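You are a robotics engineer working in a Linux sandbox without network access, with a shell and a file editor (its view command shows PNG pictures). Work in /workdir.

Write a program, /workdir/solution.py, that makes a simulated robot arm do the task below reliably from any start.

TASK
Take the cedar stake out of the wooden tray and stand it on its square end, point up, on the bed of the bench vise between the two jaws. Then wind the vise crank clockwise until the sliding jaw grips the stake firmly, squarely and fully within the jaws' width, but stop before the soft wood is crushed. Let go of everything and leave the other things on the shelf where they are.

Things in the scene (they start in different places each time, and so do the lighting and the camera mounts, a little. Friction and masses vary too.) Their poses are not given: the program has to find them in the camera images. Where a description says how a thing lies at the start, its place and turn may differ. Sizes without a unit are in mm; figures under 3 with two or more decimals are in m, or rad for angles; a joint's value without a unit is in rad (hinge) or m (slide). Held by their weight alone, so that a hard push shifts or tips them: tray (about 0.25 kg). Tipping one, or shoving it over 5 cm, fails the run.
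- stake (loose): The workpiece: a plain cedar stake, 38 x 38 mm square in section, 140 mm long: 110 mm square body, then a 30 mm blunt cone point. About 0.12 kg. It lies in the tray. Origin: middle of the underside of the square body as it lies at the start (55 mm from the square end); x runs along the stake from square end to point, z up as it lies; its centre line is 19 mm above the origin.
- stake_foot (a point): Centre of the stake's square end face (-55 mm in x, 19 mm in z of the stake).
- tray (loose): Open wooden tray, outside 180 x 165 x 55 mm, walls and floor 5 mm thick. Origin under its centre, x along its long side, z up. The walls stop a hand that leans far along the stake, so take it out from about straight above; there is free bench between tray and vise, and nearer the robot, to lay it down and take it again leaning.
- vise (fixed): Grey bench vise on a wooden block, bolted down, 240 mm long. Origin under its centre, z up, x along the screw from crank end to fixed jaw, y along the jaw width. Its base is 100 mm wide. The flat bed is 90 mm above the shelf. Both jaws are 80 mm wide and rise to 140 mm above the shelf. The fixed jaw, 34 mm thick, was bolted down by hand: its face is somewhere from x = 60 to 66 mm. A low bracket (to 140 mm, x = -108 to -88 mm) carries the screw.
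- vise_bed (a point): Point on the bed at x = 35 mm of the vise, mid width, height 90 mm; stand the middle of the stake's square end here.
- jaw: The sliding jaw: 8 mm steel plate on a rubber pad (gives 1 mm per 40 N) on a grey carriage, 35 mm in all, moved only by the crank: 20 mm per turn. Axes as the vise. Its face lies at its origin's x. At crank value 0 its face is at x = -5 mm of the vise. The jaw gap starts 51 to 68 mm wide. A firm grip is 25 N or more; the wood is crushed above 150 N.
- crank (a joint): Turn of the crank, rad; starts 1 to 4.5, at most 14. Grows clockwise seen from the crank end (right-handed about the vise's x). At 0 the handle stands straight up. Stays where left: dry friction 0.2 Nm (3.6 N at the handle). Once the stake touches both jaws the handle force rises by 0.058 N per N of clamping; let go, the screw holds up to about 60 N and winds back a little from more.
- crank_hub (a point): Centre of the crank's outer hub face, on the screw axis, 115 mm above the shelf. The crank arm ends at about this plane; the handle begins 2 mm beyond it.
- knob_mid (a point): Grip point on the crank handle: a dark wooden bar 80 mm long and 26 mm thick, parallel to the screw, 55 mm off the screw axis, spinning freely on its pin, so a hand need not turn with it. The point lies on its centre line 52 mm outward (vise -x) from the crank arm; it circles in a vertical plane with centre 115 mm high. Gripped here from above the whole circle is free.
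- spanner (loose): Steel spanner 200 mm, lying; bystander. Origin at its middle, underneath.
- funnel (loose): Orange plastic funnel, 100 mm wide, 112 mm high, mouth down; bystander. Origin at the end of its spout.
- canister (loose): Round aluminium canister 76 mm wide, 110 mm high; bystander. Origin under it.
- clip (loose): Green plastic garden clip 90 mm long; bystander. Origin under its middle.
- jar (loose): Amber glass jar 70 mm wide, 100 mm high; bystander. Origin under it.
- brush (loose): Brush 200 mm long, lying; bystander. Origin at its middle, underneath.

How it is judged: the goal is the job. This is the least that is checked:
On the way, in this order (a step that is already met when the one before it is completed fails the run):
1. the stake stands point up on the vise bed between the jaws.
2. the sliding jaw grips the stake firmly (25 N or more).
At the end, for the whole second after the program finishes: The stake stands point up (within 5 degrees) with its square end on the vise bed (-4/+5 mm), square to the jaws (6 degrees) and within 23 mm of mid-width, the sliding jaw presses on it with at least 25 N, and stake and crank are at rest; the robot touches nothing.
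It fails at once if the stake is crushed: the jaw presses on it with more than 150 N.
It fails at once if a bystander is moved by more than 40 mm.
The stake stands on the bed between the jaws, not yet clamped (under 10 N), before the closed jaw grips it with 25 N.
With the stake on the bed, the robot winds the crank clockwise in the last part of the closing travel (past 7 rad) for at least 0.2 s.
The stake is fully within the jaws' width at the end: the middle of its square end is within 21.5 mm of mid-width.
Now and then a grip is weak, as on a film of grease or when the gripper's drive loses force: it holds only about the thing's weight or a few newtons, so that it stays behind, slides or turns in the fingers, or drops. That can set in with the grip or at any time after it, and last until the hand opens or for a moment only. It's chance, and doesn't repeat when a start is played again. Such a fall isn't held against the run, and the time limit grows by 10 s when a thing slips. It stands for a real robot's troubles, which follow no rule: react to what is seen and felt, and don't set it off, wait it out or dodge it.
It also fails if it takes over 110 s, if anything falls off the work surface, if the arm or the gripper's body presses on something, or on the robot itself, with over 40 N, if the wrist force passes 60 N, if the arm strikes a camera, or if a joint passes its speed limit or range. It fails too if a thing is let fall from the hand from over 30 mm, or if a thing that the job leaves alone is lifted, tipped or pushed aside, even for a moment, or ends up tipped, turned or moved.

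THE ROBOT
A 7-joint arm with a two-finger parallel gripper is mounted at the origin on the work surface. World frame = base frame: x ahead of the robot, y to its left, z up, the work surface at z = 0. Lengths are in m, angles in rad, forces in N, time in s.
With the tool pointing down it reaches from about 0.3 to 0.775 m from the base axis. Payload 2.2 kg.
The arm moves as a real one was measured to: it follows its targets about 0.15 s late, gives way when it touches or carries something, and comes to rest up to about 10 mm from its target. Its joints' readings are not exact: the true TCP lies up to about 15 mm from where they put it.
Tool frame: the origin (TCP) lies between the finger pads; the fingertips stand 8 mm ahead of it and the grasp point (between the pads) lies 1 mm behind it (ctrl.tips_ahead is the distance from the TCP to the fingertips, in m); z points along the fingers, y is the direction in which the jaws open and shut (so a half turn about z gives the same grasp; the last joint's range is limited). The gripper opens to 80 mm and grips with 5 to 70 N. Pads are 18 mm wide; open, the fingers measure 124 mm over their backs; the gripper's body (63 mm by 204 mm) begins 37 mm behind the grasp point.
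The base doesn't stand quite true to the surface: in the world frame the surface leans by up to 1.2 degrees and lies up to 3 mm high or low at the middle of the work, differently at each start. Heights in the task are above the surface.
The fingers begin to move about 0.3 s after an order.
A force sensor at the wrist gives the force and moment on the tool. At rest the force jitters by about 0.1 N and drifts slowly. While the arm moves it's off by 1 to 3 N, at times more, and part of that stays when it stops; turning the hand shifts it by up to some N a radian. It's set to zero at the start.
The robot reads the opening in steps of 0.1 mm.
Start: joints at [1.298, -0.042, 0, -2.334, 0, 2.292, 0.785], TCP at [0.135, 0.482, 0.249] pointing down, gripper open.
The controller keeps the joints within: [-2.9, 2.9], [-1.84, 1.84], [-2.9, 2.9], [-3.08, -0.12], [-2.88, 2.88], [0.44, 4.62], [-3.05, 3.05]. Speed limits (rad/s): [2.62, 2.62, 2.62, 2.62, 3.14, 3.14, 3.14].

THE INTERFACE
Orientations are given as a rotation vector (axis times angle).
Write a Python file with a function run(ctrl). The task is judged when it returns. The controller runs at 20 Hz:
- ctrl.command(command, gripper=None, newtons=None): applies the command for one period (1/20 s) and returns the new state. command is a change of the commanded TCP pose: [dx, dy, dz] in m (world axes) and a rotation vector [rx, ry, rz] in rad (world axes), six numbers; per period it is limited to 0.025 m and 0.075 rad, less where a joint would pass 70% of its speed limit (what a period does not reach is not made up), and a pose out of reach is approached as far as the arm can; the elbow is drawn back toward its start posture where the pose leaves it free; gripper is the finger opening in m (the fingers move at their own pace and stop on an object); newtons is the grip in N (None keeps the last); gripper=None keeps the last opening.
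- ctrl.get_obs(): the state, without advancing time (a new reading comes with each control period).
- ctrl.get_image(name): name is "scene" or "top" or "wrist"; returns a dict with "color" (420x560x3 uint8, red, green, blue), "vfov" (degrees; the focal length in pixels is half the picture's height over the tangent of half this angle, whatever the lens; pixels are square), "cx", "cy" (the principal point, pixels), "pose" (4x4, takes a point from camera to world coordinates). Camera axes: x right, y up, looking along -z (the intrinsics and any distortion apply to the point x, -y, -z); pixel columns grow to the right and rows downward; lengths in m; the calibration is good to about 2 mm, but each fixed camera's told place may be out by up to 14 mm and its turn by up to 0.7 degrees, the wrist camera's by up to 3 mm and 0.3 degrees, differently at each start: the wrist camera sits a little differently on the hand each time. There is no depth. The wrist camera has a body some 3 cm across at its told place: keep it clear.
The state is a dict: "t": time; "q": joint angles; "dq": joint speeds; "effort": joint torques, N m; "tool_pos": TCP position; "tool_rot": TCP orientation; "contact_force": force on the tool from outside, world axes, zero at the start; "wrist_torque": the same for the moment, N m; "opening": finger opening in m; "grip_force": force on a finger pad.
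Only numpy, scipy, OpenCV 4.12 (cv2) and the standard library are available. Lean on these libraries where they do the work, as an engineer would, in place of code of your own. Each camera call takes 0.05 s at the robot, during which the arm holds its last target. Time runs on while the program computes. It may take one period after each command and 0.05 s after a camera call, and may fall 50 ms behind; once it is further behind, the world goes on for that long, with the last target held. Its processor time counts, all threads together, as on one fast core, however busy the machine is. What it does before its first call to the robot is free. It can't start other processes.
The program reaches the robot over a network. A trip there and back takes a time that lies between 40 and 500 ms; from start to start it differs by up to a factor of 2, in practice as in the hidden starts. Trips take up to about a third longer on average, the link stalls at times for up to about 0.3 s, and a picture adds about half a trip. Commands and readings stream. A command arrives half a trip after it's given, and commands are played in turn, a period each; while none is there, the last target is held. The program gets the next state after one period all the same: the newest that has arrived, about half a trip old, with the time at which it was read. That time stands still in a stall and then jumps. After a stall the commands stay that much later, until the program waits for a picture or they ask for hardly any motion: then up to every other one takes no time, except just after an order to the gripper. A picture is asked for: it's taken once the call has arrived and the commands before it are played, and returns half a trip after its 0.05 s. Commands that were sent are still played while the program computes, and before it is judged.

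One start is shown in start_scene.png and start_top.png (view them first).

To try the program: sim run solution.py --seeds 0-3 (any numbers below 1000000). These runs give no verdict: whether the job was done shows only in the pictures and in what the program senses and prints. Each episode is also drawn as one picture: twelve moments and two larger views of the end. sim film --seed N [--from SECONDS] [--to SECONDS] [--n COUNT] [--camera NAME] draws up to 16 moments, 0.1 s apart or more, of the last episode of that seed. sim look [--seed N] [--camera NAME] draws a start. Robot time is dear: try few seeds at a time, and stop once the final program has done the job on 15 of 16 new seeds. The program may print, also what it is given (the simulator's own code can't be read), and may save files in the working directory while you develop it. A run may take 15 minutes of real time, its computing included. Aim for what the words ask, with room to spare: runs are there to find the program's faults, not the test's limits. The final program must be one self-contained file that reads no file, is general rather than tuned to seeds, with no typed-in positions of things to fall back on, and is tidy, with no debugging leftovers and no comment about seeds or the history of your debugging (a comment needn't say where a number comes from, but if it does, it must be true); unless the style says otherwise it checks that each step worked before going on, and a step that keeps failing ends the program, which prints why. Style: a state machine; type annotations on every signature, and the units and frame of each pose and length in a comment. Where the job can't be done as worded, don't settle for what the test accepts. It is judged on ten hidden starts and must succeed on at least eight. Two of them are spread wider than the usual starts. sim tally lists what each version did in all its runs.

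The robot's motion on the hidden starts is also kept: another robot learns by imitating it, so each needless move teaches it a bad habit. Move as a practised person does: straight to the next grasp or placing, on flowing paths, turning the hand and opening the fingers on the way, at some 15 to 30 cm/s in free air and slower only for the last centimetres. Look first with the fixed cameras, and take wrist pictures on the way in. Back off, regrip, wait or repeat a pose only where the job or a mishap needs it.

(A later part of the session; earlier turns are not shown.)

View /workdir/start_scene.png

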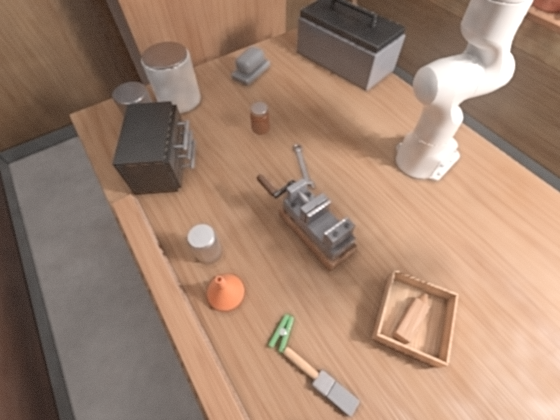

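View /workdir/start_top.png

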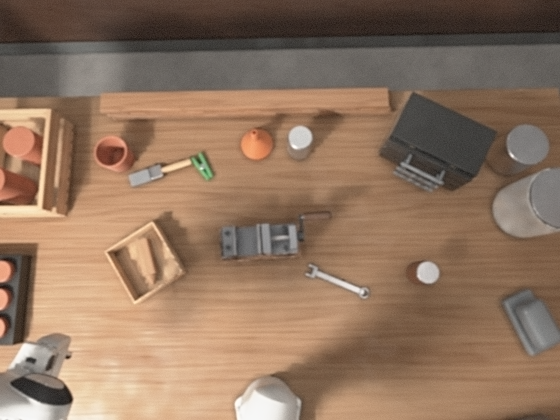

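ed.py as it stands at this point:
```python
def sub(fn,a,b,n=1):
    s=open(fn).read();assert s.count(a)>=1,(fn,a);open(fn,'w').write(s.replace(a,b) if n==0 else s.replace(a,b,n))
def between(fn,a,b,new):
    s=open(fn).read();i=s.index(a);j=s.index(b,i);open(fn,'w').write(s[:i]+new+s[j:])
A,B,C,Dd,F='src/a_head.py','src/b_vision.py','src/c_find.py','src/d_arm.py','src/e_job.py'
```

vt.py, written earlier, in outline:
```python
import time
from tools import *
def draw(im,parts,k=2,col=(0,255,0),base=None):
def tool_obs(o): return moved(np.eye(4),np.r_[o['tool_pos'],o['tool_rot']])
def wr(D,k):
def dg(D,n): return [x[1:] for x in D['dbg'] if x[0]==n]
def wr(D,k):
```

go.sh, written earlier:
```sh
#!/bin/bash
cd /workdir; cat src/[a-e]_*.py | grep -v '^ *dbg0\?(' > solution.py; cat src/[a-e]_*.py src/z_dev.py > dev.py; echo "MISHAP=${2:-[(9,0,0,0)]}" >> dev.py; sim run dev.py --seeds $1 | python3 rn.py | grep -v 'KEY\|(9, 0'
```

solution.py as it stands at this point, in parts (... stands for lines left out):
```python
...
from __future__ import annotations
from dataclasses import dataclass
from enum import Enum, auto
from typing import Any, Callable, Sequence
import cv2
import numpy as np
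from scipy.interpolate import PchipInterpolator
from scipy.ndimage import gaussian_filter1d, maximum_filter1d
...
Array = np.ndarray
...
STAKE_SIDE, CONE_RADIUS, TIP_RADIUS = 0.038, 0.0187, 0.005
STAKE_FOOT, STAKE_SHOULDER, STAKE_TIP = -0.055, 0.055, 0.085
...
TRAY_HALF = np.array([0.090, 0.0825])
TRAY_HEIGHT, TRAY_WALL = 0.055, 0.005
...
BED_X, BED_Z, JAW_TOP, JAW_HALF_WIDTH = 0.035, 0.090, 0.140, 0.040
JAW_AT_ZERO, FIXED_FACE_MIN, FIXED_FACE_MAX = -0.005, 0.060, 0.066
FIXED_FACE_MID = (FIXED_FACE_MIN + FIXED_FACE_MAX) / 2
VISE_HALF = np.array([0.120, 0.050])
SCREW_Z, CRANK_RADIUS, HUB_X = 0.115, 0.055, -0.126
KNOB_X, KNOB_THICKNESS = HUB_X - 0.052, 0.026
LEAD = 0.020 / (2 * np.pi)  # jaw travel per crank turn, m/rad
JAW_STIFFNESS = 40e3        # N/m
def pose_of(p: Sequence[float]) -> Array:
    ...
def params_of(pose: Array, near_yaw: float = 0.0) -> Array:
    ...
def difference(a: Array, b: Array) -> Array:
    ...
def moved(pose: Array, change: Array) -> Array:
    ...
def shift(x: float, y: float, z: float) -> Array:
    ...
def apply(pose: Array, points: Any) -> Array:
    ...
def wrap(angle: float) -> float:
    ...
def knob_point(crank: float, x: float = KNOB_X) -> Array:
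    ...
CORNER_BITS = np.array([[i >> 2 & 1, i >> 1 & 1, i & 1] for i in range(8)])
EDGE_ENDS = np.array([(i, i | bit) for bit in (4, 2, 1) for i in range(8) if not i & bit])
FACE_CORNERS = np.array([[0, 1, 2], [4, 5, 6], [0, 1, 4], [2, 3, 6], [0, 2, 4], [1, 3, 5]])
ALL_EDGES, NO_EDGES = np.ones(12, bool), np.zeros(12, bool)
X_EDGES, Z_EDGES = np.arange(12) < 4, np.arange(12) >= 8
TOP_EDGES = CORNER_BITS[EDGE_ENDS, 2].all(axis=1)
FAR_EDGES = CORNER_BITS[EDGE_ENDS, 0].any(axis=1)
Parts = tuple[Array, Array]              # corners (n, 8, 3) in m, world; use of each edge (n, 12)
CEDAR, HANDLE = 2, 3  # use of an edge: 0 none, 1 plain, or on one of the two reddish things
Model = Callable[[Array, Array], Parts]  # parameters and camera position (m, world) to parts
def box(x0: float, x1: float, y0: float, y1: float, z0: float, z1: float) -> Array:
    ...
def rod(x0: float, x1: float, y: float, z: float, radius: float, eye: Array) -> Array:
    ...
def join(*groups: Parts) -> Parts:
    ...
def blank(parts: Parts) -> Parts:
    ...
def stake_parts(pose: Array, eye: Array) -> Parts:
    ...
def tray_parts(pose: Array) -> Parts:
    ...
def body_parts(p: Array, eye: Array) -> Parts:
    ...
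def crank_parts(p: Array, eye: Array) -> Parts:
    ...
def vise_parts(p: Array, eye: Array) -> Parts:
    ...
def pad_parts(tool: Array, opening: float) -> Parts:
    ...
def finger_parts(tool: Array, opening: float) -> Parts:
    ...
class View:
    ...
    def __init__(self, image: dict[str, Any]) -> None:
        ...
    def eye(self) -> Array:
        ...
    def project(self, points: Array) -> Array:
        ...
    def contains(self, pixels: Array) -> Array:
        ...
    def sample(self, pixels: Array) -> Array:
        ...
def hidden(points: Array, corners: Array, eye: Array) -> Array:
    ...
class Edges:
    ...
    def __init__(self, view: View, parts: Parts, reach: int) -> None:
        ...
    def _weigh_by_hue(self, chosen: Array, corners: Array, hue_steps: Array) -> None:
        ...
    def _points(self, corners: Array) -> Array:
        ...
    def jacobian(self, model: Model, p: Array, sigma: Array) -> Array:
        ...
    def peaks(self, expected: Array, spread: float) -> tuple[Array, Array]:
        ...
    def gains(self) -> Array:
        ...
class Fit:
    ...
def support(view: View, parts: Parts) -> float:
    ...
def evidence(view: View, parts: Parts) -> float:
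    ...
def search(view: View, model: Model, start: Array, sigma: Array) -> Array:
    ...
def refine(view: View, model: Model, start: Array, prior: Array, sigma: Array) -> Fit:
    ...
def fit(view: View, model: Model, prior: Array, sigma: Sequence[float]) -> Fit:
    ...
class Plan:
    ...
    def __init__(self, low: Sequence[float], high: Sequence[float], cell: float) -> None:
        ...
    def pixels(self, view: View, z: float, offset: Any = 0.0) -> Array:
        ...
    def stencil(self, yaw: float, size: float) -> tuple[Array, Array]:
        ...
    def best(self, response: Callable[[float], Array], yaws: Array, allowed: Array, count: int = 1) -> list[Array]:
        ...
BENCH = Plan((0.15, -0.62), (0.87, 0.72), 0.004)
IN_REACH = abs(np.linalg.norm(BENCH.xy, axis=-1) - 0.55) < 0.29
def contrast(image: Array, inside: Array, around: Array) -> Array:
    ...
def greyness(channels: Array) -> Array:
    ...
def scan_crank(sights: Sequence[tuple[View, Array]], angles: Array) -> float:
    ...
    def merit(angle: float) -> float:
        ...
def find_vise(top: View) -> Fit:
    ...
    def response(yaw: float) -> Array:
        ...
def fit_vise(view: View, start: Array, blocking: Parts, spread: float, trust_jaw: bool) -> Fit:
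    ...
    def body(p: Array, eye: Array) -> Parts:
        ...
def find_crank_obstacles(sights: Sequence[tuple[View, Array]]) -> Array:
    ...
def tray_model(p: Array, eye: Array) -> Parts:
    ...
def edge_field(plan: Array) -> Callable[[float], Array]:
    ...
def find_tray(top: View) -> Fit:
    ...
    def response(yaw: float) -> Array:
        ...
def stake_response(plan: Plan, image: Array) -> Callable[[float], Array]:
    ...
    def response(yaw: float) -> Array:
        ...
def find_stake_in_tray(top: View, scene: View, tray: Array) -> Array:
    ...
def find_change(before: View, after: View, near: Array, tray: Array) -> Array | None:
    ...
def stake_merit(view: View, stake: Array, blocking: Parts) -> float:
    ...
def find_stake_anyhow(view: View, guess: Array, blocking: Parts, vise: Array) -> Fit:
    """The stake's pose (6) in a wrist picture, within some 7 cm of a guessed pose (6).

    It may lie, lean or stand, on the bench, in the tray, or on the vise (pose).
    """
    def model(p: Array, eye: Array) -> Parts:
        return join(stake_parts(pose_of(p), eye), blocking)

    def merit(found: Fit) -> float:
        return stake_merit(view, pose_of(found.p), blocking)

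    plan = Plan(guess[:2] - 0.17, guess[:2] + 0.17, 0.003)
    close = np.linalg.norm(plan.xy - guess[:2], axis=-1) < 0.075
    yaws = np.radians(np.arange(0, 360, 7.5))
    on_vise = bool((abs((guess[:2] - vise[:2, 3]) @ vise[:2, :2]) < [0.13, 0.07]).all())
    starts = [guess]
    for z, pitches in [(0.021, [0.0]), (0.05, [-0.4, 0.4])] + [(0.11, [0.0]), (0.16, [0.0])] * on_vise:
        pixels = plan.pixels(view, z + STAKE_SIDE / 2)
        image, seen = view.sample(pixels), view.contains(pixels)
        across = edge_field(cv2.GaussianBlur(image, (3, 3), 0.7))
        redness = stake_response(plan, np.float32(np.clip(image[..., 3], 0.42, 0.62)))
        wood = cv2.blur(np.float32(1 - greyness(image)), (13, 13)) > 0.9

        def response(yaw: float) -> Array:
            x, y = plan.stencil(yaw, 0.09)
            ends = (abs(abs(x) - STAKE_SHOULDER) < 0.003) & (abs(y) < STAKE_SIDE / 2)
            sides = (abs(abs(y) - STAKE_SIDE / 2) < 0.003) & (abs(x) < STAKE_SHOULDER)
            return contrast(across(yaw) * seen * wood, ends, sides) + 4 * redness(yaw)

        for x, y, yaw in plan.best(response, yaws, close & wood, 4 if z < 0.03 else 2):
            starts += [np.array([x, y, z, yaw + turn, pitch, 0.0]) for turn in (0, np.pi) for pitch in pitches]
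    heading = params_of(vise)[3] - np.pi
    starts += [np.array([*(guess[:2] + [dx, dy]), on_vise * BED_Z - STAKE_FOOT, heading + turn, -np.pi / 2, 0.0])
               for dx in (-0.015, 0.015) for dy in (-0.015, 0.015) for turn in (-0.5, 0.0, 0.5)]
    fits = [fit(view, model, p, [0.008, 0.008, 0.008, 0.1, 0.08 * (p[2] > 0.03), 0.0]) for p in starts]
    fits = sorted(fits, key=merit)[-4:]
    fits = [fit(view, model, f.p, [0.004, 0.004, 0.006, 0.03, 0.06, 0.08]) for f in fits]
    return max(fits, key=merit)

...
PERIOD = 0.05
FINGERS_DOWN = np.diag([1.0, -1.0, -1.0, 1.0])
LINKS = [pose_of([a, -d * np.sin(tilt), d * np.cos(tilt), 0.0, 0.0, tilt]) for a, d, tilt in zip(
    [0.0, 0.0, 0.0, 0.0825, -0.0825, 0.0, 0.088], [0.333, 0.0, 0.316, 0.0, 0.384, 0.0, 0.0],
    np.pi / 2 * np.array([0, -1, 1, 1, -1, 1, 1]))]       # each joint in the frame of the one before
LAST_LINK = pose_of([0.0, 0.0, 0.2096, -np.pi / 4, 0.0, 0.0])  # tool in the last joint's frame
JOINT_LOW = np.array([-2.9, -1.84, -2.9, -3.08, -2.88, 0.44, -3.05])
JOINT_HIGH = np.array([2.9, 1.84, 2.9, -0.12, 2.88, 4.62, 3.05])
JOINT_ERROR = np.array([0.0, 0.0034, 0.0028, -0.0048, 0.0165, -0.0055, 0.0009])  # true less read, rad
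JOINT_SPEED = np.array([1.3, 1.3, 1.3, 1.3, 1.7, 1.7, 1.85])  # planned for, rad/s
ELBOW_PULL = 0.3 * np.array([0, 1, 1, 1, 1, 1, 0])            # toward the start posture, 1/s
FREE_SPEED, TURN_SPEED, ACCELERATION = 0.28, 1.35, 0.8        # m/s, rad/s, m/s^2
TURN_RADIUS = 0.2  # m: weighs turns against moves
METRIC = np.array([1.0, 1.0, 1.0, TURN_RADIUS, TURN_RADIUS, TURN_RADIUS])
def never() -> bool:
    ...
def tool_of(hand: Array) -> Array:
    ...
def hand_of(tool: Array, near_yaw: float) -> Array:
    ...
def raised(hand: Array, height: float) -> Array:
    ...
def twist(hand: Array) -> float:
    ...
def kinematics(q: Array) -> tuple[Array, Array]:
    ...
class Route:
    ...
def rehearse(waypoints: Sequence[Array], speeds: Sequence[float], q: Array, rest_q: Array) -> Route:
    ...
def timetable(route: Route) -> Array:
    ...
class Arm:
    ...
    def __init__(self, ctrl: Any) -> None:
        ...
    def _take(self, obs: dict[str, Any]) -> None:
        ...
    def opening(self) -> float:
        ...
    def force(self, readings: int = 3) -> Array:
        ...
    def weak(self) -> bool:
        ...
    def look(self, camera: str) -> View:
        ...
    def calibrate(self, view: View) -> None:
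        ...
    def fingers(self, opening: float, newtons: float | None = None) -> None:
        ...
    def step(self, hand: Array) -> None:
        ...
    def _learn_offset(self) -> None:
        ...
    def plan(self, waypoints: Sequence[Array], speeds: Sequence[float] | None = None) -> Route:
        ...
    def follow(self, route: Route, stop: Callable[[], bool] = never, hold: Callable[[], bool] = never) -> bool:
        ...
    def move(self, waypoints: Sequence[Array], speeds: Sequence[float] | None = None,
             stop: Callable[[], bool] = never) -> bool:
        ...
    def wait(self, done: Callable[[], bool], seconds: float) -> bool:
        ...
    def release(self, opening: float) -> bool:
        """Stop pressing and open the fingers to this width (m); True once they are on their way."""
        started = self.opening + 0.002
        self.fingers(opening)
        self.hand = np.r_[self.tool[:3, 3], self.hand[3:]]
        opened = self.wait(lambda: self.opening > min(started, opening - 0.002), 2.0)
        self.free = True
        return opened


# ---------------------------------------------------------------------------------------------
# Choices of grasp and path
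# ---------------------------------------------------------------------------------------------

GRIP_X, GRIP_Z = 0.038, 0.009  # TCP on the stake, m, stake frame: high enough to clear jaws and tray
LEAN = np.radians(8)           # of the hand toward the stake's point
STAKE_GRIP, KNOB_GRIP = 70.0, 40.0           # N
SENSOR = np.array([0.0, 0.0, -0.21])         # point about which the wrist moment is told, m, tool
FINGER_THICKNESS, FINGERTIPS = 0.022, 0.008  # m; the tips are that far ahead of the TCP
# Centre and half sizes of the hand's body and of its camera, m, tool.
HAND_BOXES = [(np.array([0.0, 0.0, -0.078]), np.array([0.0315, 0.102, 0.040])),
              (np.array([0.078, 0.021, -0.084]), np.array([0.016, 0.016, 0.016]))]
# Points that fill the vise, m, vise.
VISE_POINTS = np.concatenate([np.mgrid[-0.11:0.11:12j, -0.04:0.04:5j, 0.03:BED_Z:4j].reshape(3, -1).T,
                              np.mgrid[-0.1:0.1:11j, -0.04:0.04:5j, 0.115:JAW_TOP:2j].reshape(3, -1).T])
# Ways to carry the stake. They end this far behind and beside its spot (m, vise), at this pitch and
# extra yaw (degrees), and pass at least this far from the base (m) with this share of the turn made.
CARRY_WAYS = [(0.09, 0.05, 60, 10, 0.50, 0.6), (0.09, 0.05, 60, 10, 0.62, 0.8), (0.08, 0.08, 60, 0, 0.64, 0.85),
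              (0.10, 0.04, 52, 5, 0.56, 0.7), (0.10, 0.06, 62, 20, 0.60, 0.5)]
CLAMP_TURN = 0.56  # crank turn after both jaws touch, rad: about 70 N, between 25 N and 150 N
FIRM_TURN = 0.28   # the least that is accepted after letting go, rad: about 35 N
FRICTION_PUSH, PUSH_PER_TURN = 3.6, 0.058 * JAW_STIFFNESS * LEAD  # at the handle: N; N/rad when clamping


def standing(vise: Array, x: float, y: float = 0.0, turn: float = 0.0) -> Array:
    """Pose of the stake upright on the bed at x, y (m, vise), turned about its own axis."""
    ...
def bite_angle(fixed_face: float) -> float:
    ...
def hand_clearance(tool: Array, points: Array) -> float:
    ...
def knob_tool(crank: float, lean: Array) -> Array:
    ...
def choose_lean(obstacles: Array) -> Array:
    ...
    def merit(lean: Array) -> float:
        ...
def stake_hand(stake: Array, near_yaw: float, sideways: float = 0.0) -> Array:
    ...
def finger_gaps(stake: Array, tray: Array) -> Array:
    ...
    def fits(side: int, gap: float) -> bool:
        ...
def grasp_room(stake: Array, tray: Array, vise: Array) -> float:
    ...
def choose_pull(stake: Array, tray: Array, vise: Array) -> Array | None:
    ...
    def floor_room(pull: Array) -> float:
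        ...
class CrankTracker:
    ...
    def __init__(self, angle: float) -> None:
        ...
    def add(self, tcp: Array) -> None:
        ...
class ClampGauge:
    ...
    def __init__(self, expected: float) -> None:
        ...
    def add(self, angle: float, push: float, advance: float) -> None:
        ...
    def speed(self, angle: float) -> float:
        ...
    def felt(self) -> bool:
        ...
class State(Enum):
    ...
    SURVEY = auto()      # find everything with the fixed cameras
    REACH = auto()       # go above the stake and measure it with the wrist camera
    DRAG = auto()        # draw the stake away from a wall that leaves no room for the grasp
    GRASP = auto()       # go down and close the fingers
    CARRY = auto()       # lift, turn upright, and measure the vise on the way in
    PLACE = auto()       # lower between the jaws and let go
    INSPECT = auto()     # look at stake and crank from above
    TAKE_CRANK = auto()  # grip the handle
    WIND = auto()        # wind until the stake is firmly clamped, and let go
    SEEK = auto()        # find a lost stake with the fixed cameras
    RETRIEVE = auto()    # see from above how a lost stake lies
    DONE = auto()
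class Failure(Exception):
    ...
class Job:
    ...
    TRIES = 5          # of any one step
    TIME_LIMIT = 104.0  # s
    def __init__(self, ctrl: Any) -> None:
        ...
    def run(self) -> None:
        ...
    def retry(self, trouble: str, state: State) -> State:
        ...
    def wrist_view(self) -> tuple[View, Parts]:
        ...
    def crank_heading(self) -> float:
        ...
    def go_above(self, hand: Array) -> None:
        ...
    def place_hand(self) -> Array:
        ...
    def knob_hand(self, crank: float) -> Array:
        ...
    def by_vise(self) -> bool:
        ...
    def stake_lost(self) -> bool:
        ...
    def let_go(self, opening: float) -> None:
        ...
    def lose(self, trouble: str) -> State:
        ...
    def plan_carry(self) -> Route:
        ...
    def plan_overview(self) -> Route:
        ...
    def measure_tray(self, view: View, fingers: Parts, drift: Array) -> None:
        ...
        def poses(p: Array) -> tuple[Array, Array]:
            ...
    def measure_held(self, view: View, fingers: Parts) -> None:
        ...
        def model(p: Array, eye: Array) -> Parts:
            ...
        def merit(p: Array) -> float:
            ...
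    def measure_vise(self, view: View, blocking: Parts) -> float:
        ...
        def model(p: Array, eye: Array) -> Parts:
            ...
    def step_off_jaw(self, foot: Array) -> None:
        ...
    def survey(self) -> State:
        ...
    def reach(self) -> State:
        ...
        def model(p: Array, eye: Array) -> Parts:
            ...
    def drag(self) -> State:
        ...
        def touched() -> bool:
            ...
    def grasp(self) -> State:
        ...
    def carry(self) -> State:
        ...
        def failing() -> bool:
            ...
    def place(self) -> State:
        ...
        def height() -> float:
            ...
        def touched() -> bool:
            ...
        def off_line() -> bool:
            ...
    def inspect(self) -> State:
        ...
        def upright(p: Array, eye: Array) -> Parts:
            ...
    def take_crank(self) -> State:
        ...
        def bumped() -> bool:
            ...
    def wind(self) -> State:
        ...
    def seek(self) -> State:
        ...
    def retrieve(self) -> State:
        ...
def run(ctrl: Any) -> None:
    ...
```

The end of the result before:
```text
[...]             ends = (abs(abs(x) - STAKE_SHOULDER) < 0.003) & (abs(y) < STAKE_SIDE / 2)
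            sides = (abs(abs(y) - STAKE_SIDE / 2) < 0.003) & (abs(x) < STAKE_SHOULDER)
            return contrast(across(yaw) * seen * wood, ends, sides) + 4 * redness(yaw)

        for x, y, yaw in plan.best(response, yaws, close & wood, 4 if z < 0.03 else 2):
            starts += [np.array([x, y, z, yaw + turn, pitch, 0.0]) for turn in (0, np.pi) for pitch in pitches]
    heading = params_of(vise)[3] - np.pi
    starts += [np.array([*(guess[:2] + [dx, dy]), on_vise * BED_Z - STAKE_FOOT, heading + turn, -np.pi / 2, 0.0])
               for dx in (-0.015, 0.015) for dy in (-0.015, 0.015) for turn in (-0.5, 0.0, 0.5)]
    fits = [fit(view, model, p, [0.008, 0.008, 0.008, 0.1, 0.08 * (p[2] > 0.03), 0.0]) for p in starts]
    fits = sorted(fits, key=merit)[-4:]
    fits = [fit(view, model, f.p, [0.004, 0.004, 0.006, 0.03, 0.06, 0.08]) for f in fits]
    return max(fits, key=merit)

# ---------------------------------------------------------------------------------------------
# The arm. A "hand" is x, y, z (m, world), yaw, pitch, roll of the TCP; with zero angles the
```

```bash
cd /workdir && python3 - <<'E'
from ed import *
sub(C,"    starts = [guess]\n","    starts = [guess]  # poses (6); below, by the height of the centre line (m, world) and its pitch\n")
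s=open(C).read();open(C,'w').write(s.rstrip('\n')+'\n\n')
s=open(Dd).read();open(Dd,'w').write(s.rstrip('\n')+'\n\n')
E
./go.sh 102 | grep -v 'pads\|gaps\|carry\|gripped\| q '; sim run solution.py --seeds 200-203
```

```text
seed 102: ran (33.76 s, 1.69 s of it while the program computed)
  peaks (forces smoothed over 0.04 s; joint_speed as a share of its limit): {'wrist_N': 11.6, 'joint_speed': 0.52}
  printed:
    4.0 stake [ 0.5219  0.3053  0.024  -0.3142  0.      0.    ] [ 0.5109  0.2951  0.0269 -0.2756  0.      0.    ] s=0.47 [26.8808 13.37  ]
    6.9 s: the stake slipped out of the fingers
    8.4 anyhow (array([ 0.521,  0.299,  0.033,  6.046, -0.231,  0.022]), 0.42, 22.4) (array([ 0.522,  0.3  ,  0.026,  6.064,  0.048, -0.   ]), 0.42, 21.2) (array([ 0.522,  0.3  ,  0.026,  6.059, -0.005, -0.003]), 0.42, 21.8) (array([ 0.523,  0.299,  0.03 , -0.23 , -0.042,  0.027]), 0.48, 25.9)
    8.4 retrieve [ 0.5123  0.2946  0.0283 -0.2801  0.0045  0.0152] [ 0.5226  0.2991  0.0296 -0.2297 -0.0419  0.0269] s=0.48
    10.3 stake [ 0.5226  0.2991  0.0296 -0.2297 -0.0419  0.0269] [ 0.522   0.3005  0.0281 -0.226  -0.0016  0.0143] s=0.43 [30.6289 20.6586]
    15.2 held [-0.0376 -0.     -0.0156 -0.     -0.1445  0.    ] [-0.0375 -0.0001 -0.0142  0.0001 -0.1446  0.0002] s=5.28 [-0.0371 -0.0001 -0.0156 -0.0001 -0.1669  0.0001] s=5.16
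    15.2 vise [ 0.484  -0.1812  0.      1.4382  0.      0.      2.52    0.063 ] [ 0.4712 -0.187  -0.0002  1.4308  0.0018 -0.001   2.6084  0.064 ] s=0.36
    18.2 placed 0.035 -0.0002 [-1.1412  0.7121  2.9074] [-0.0008 -0.0001 -0.0004 -0.0177 -0.0027 -0.    ] [ 0.7066 -0.0848 -0.1825]
    21.3 inspect [ 0.4705 -0.1867 -0.0007  1.4305 -0.0189 -0.0021  2.9517  0.064 ] s=0.35 [ 0.0335 -0.0012  0.0316] s=0.46 1.0 None
    24.1 knob [0. 0.] [-0.0686 -0.2188 -0.2127]
    29.7 felt 1.9378 0.4881
    29.7 wound 10.4562 10.7423 9.7295 9.9681 [0.0034 0.0048 0.0038] [-0.0013  0.1142]
    32.2 inspect [ 0.4686 -0.1871 -0.0015  1.4346 -0.0176  0.0062 10.4799  0.064 ] s=0.34 [ 0.0475 -0.0008 -0.0125] s=0.73 1.0 9.9681
    The crank's turn gives about 65 N; the stake is -1 mm off centre.
    Done: the stake stands clamped in the vise.
seed 102 drawn, picture: /workdir/pics/film_76_102.png
1 run
seed 200: ran (27.87 s, 0.95 s of it while the program computed)
  peaks (forces smoothed over 0.04 s; joint_speed as a share of its limit): {'wrist_N': 13.54, 'joint_speed': 0.56}
  printed:
    The crank's turn gives about 67 N; the stake is -4 mm off centre.
    Done: the stake stands clamped in the vise.
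seed 201: ran (26.76 s, 0.97 s of it while the program computed)
  peaks (forces smoothed over 0.04 s; joint_speed as a share of its limit): {'wrist_N': 13.18, 'joint_speed': 0.51}
  printed:
    The crank's turn gives about 63 N; the stake is +1 mm off centre.
    Done: the stake stands clamped in the vise.
seed 202: ran (25.62 s, 0.95 s of it while the program computed)
  peaks (forces smoothed over 0.04 s; joint_speed as a share of its limit): {'wrist_N': 12.88, 'joint_speed': 0.49}
  printed:
    The crank's turn gives about 64 N; the stake is -0 mm off centre.
    Done: the stake stands clamped in the vise.
seed 203: ran (26.89 s, 0.97 s of it while the program computed)
  peaks (forces smoothed over 0.04 s; joint_speed as a share of its limit): {'wrist_N': 12.59, 'joint_speed': 0.5}
  printed:
    The crank's turn gives about 65 N; the stake is -4 mm off centre.
    Done: the stake stands clamped in the vise.
seed 200 drawn, picture: /workdir/pics/film_80_200.png
seed 201 drawn, picture: /workdir/pics/film_80_201.png
seed 202 drawn, picture: /workdir/pics/film_80_202.png
seed 203 drawn, picture: /workdir/pics/film_80_203.png
4 run
```

```bash
cd /workdir && cat > t38.py <<'E'
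from vt import *
S=[]
for s in (102,151,145,122,21,19):
    D=load(f'r_{s}');L=D['log'][D['w0']:D['w1']+8];V=D['V'];w=dg(D,'wound')[-1];c=w[5]
    P=np.array([(moved(tool_obs(l[1]),kinematics(l[1]['q'])[1]@JOINT_ERROR)[:3,3]-V[:3,3])@V[:3,:3] for l in L]);F=np.array([l[1]['contact_force']@V[:3,:3] for l in L])
    a=np.unwrap(np.arctan2(-(P[:,1]-c[0]),P[:,2]-c[1]));a+=2*np.pi*(a[0]<0);k=a>w[3]-1.8
    S.append((f'{s} ft vs angle-bite; model',a[k]-w[3],np.c_[F[k,1]*np.cos(a[k])+F[k,2]*np.sin(a[k]),3.6+7.39*np.maximum(a[k]-w[3],0)]))
plot(S,'m.png',W=1100,H=200)
E
python3 t38.py
```

View /workdir/m.png

View /workdir/pics/film_80_200.png

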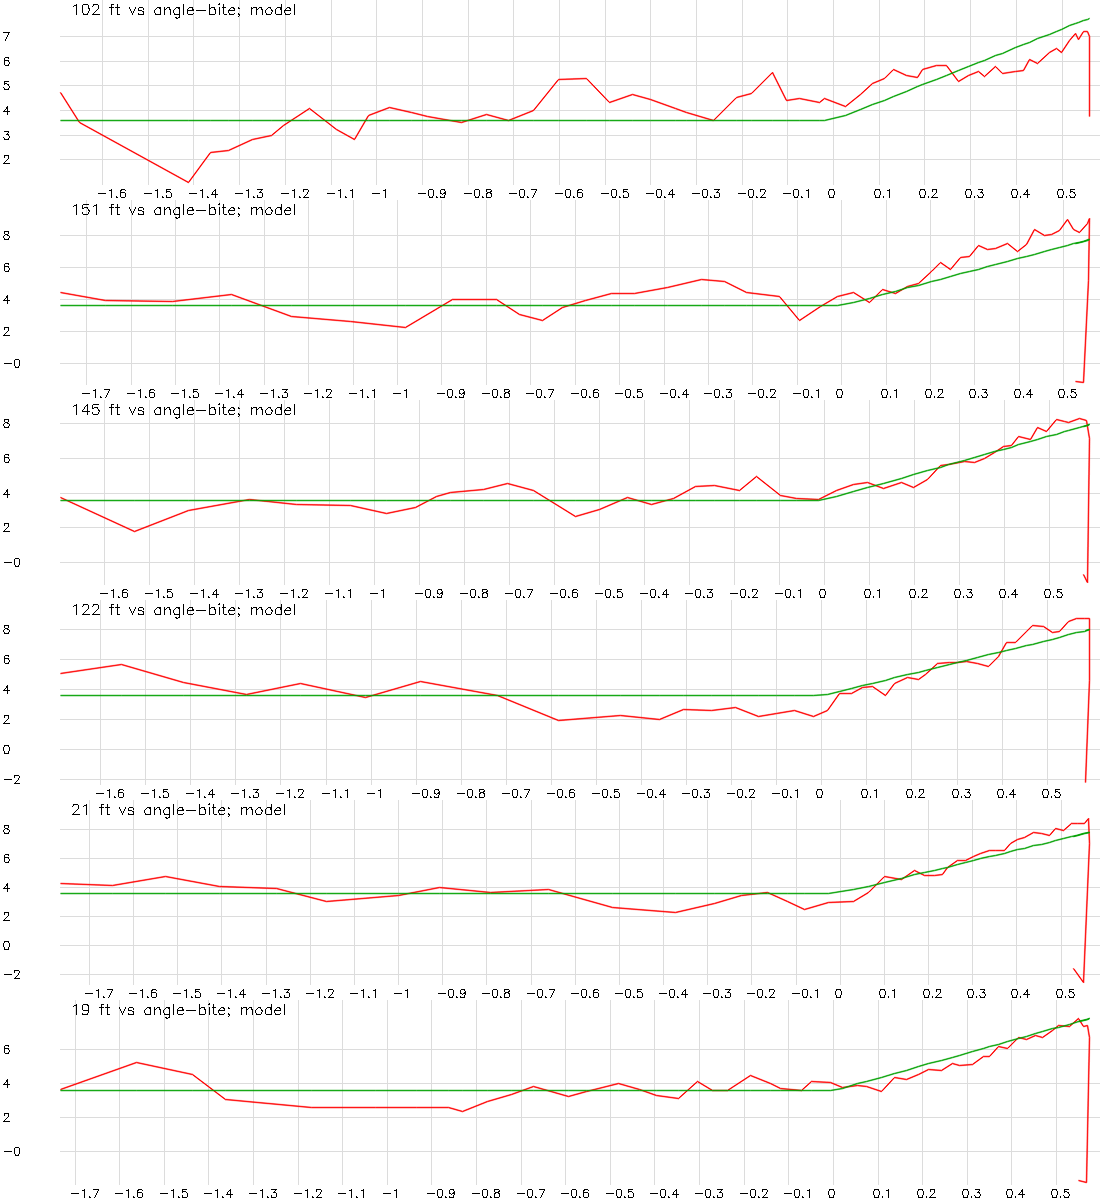

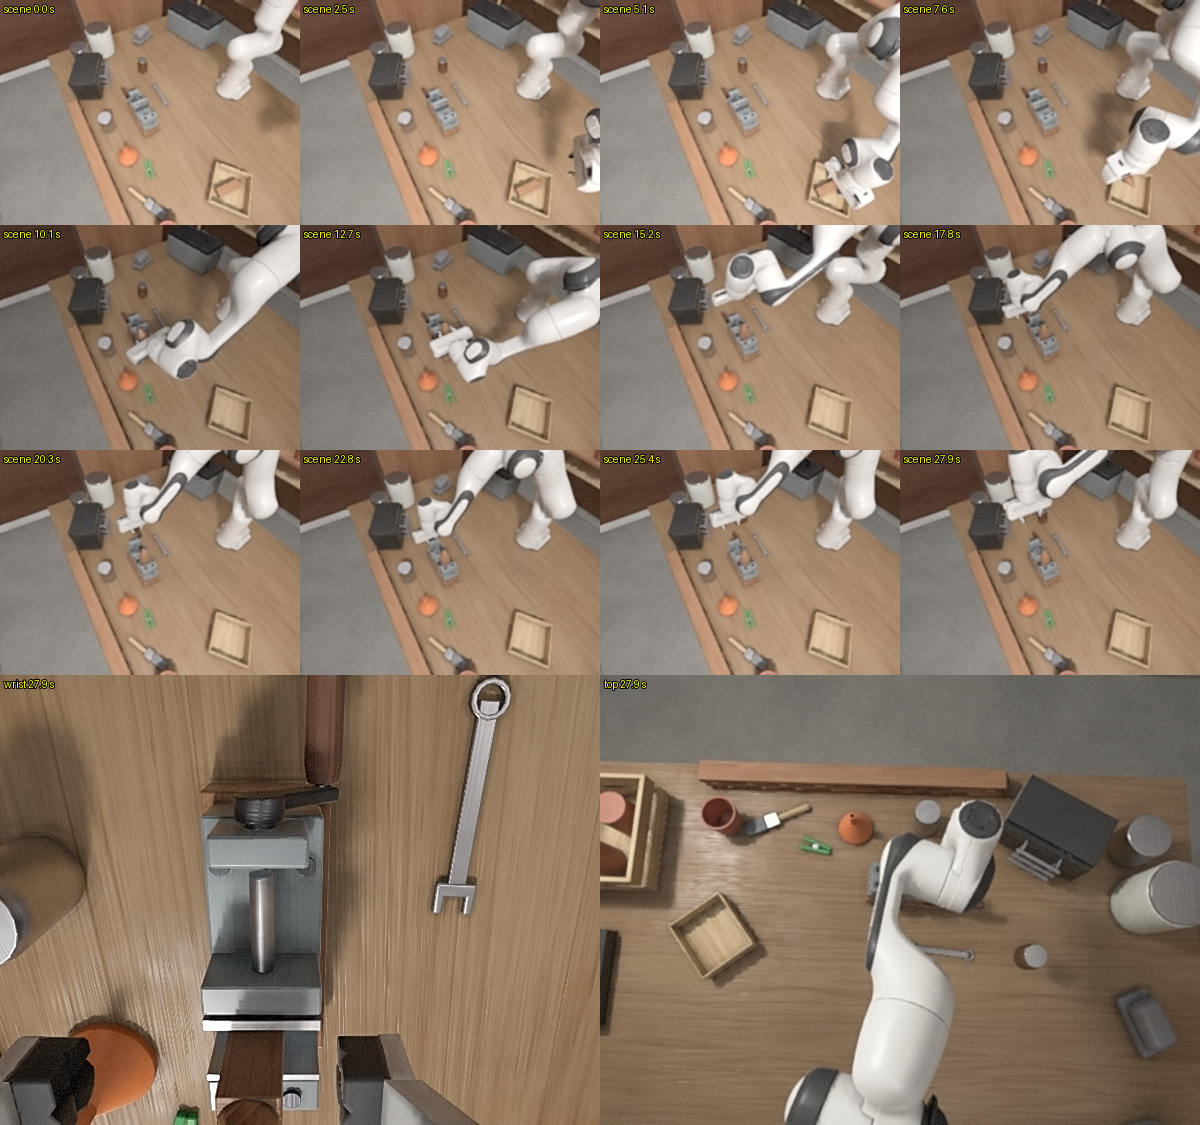

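```bash
cd /workdir && python3 - <<'E'
from ed import *
sub(F,"CLAMP_TURN = 0.56  # crank turn after both jaws touch, rad: about 70 N","CLAMP_TURN = 0.62  # crank turn after both jaws touch, rad: about 80 N")
E
cat src/[a-e]_*.py | grep -v '^ *dbg0\?(' > solution.py; sim run solution.py --seeds 204-207 | grep -v drawn; sim run solution.py --seeds 208-211 | grep -v drawn
```

```text
seed 204: ran (26.92 s, 0.98 s of it while the program computed)
  peaks (forces smoothed over 0.04 s; joint_speed as a share of its limit): {'wrist_N': 15.49, 'joint_speed': 0.57}
  printed:
    The crank's turn gives about 77 N; the stake is -4 mm off centre.
    Done: the stake stands clamped in the vise.
seed 205: ran (27.22 s, 0.98 s of it while the program computed)
  peaks (forces smoothed over 0.04 s; joint_speed as a share of its limit): {'wrist_N': 16.24, 'joint_speed': 0.5}
  printed:
    The crank's turn gives about 77 N; the stake is -0 mm off centre.
    Done: the stake stands clamped in the vise.
seed 206: ran (26.09 s, 0.96 s of it while the program computed)
  peaks (forces smoothed over 0.04 s; joint_speed as a share of its limit): {'wrist_N': 13.91, 'joint_speed': 0.51}
  printed:
    The crank's turn gives about 68 N; the stake is -1 mm off centre.
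    Done: the stake stands clamped in the vise.
seed 207: ran (24.84 s, 0.93 s of it while the program computed)
  peaks (forces smoothed over 0.04 s; joint_speed as a share of its limit): {'wrist_N': 12.0, 'joint_speed': 0.5}
  printed:
    The crank's turn gives about 71 N; the stake is +2 mm off centre.
    Done: the stake stands clamped in the vise.
4 run
seed 208: ran (26.02 s, 0.97 s of it while the program computed)
  peaks (forces smoothed over 0.04 s; joint_speed as a share of its limit): {'wrist_N': 15.49, 'joint_speed': 0.49}
  printed:
    The crank's turn gives about 77 N; the stake is -0 mm off centre.
    Done: the stake stands clamped in the vise.
seed 209: ran (25.74 s, 0.99 s of it while the program computed)
  peaks (forces smoothed over 0.04 s; joint_speed as a share of its limit): {'wrist_N': 14.76, 'joint_speed': 0.54}
  printed:
    The crank's turn gives about 72 N; the stake is +2 mm off centre.
    Done: the stake stands clamped in the vise.
seed 210: ran (24.33 s, 0.98 s of it while the program computed)
  peaks (forces smoothed over 0.04 s; joint_speed as a share of its limit): {'wrist_N': 16.08, 'joint_speed': 0.39}
  printed:
    The crank's turn gives about 69 N; the stake is +4 mm off centre.
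    Done: the stake stands clamped in the vise.
seed 211: ran (28.12 s, 0.97 s of it while the program computed)
  peaks (forces smoothed over 0.04 s; joint_speed as a share of its limit): {'wrist_N': 12.38, 'joint_speed': 0.56}
  printed:
    The crank's turn gives about 64 N; the stake is -0 mm off centre.
    Done: the stake stands clamped in the vise.
4 run
```

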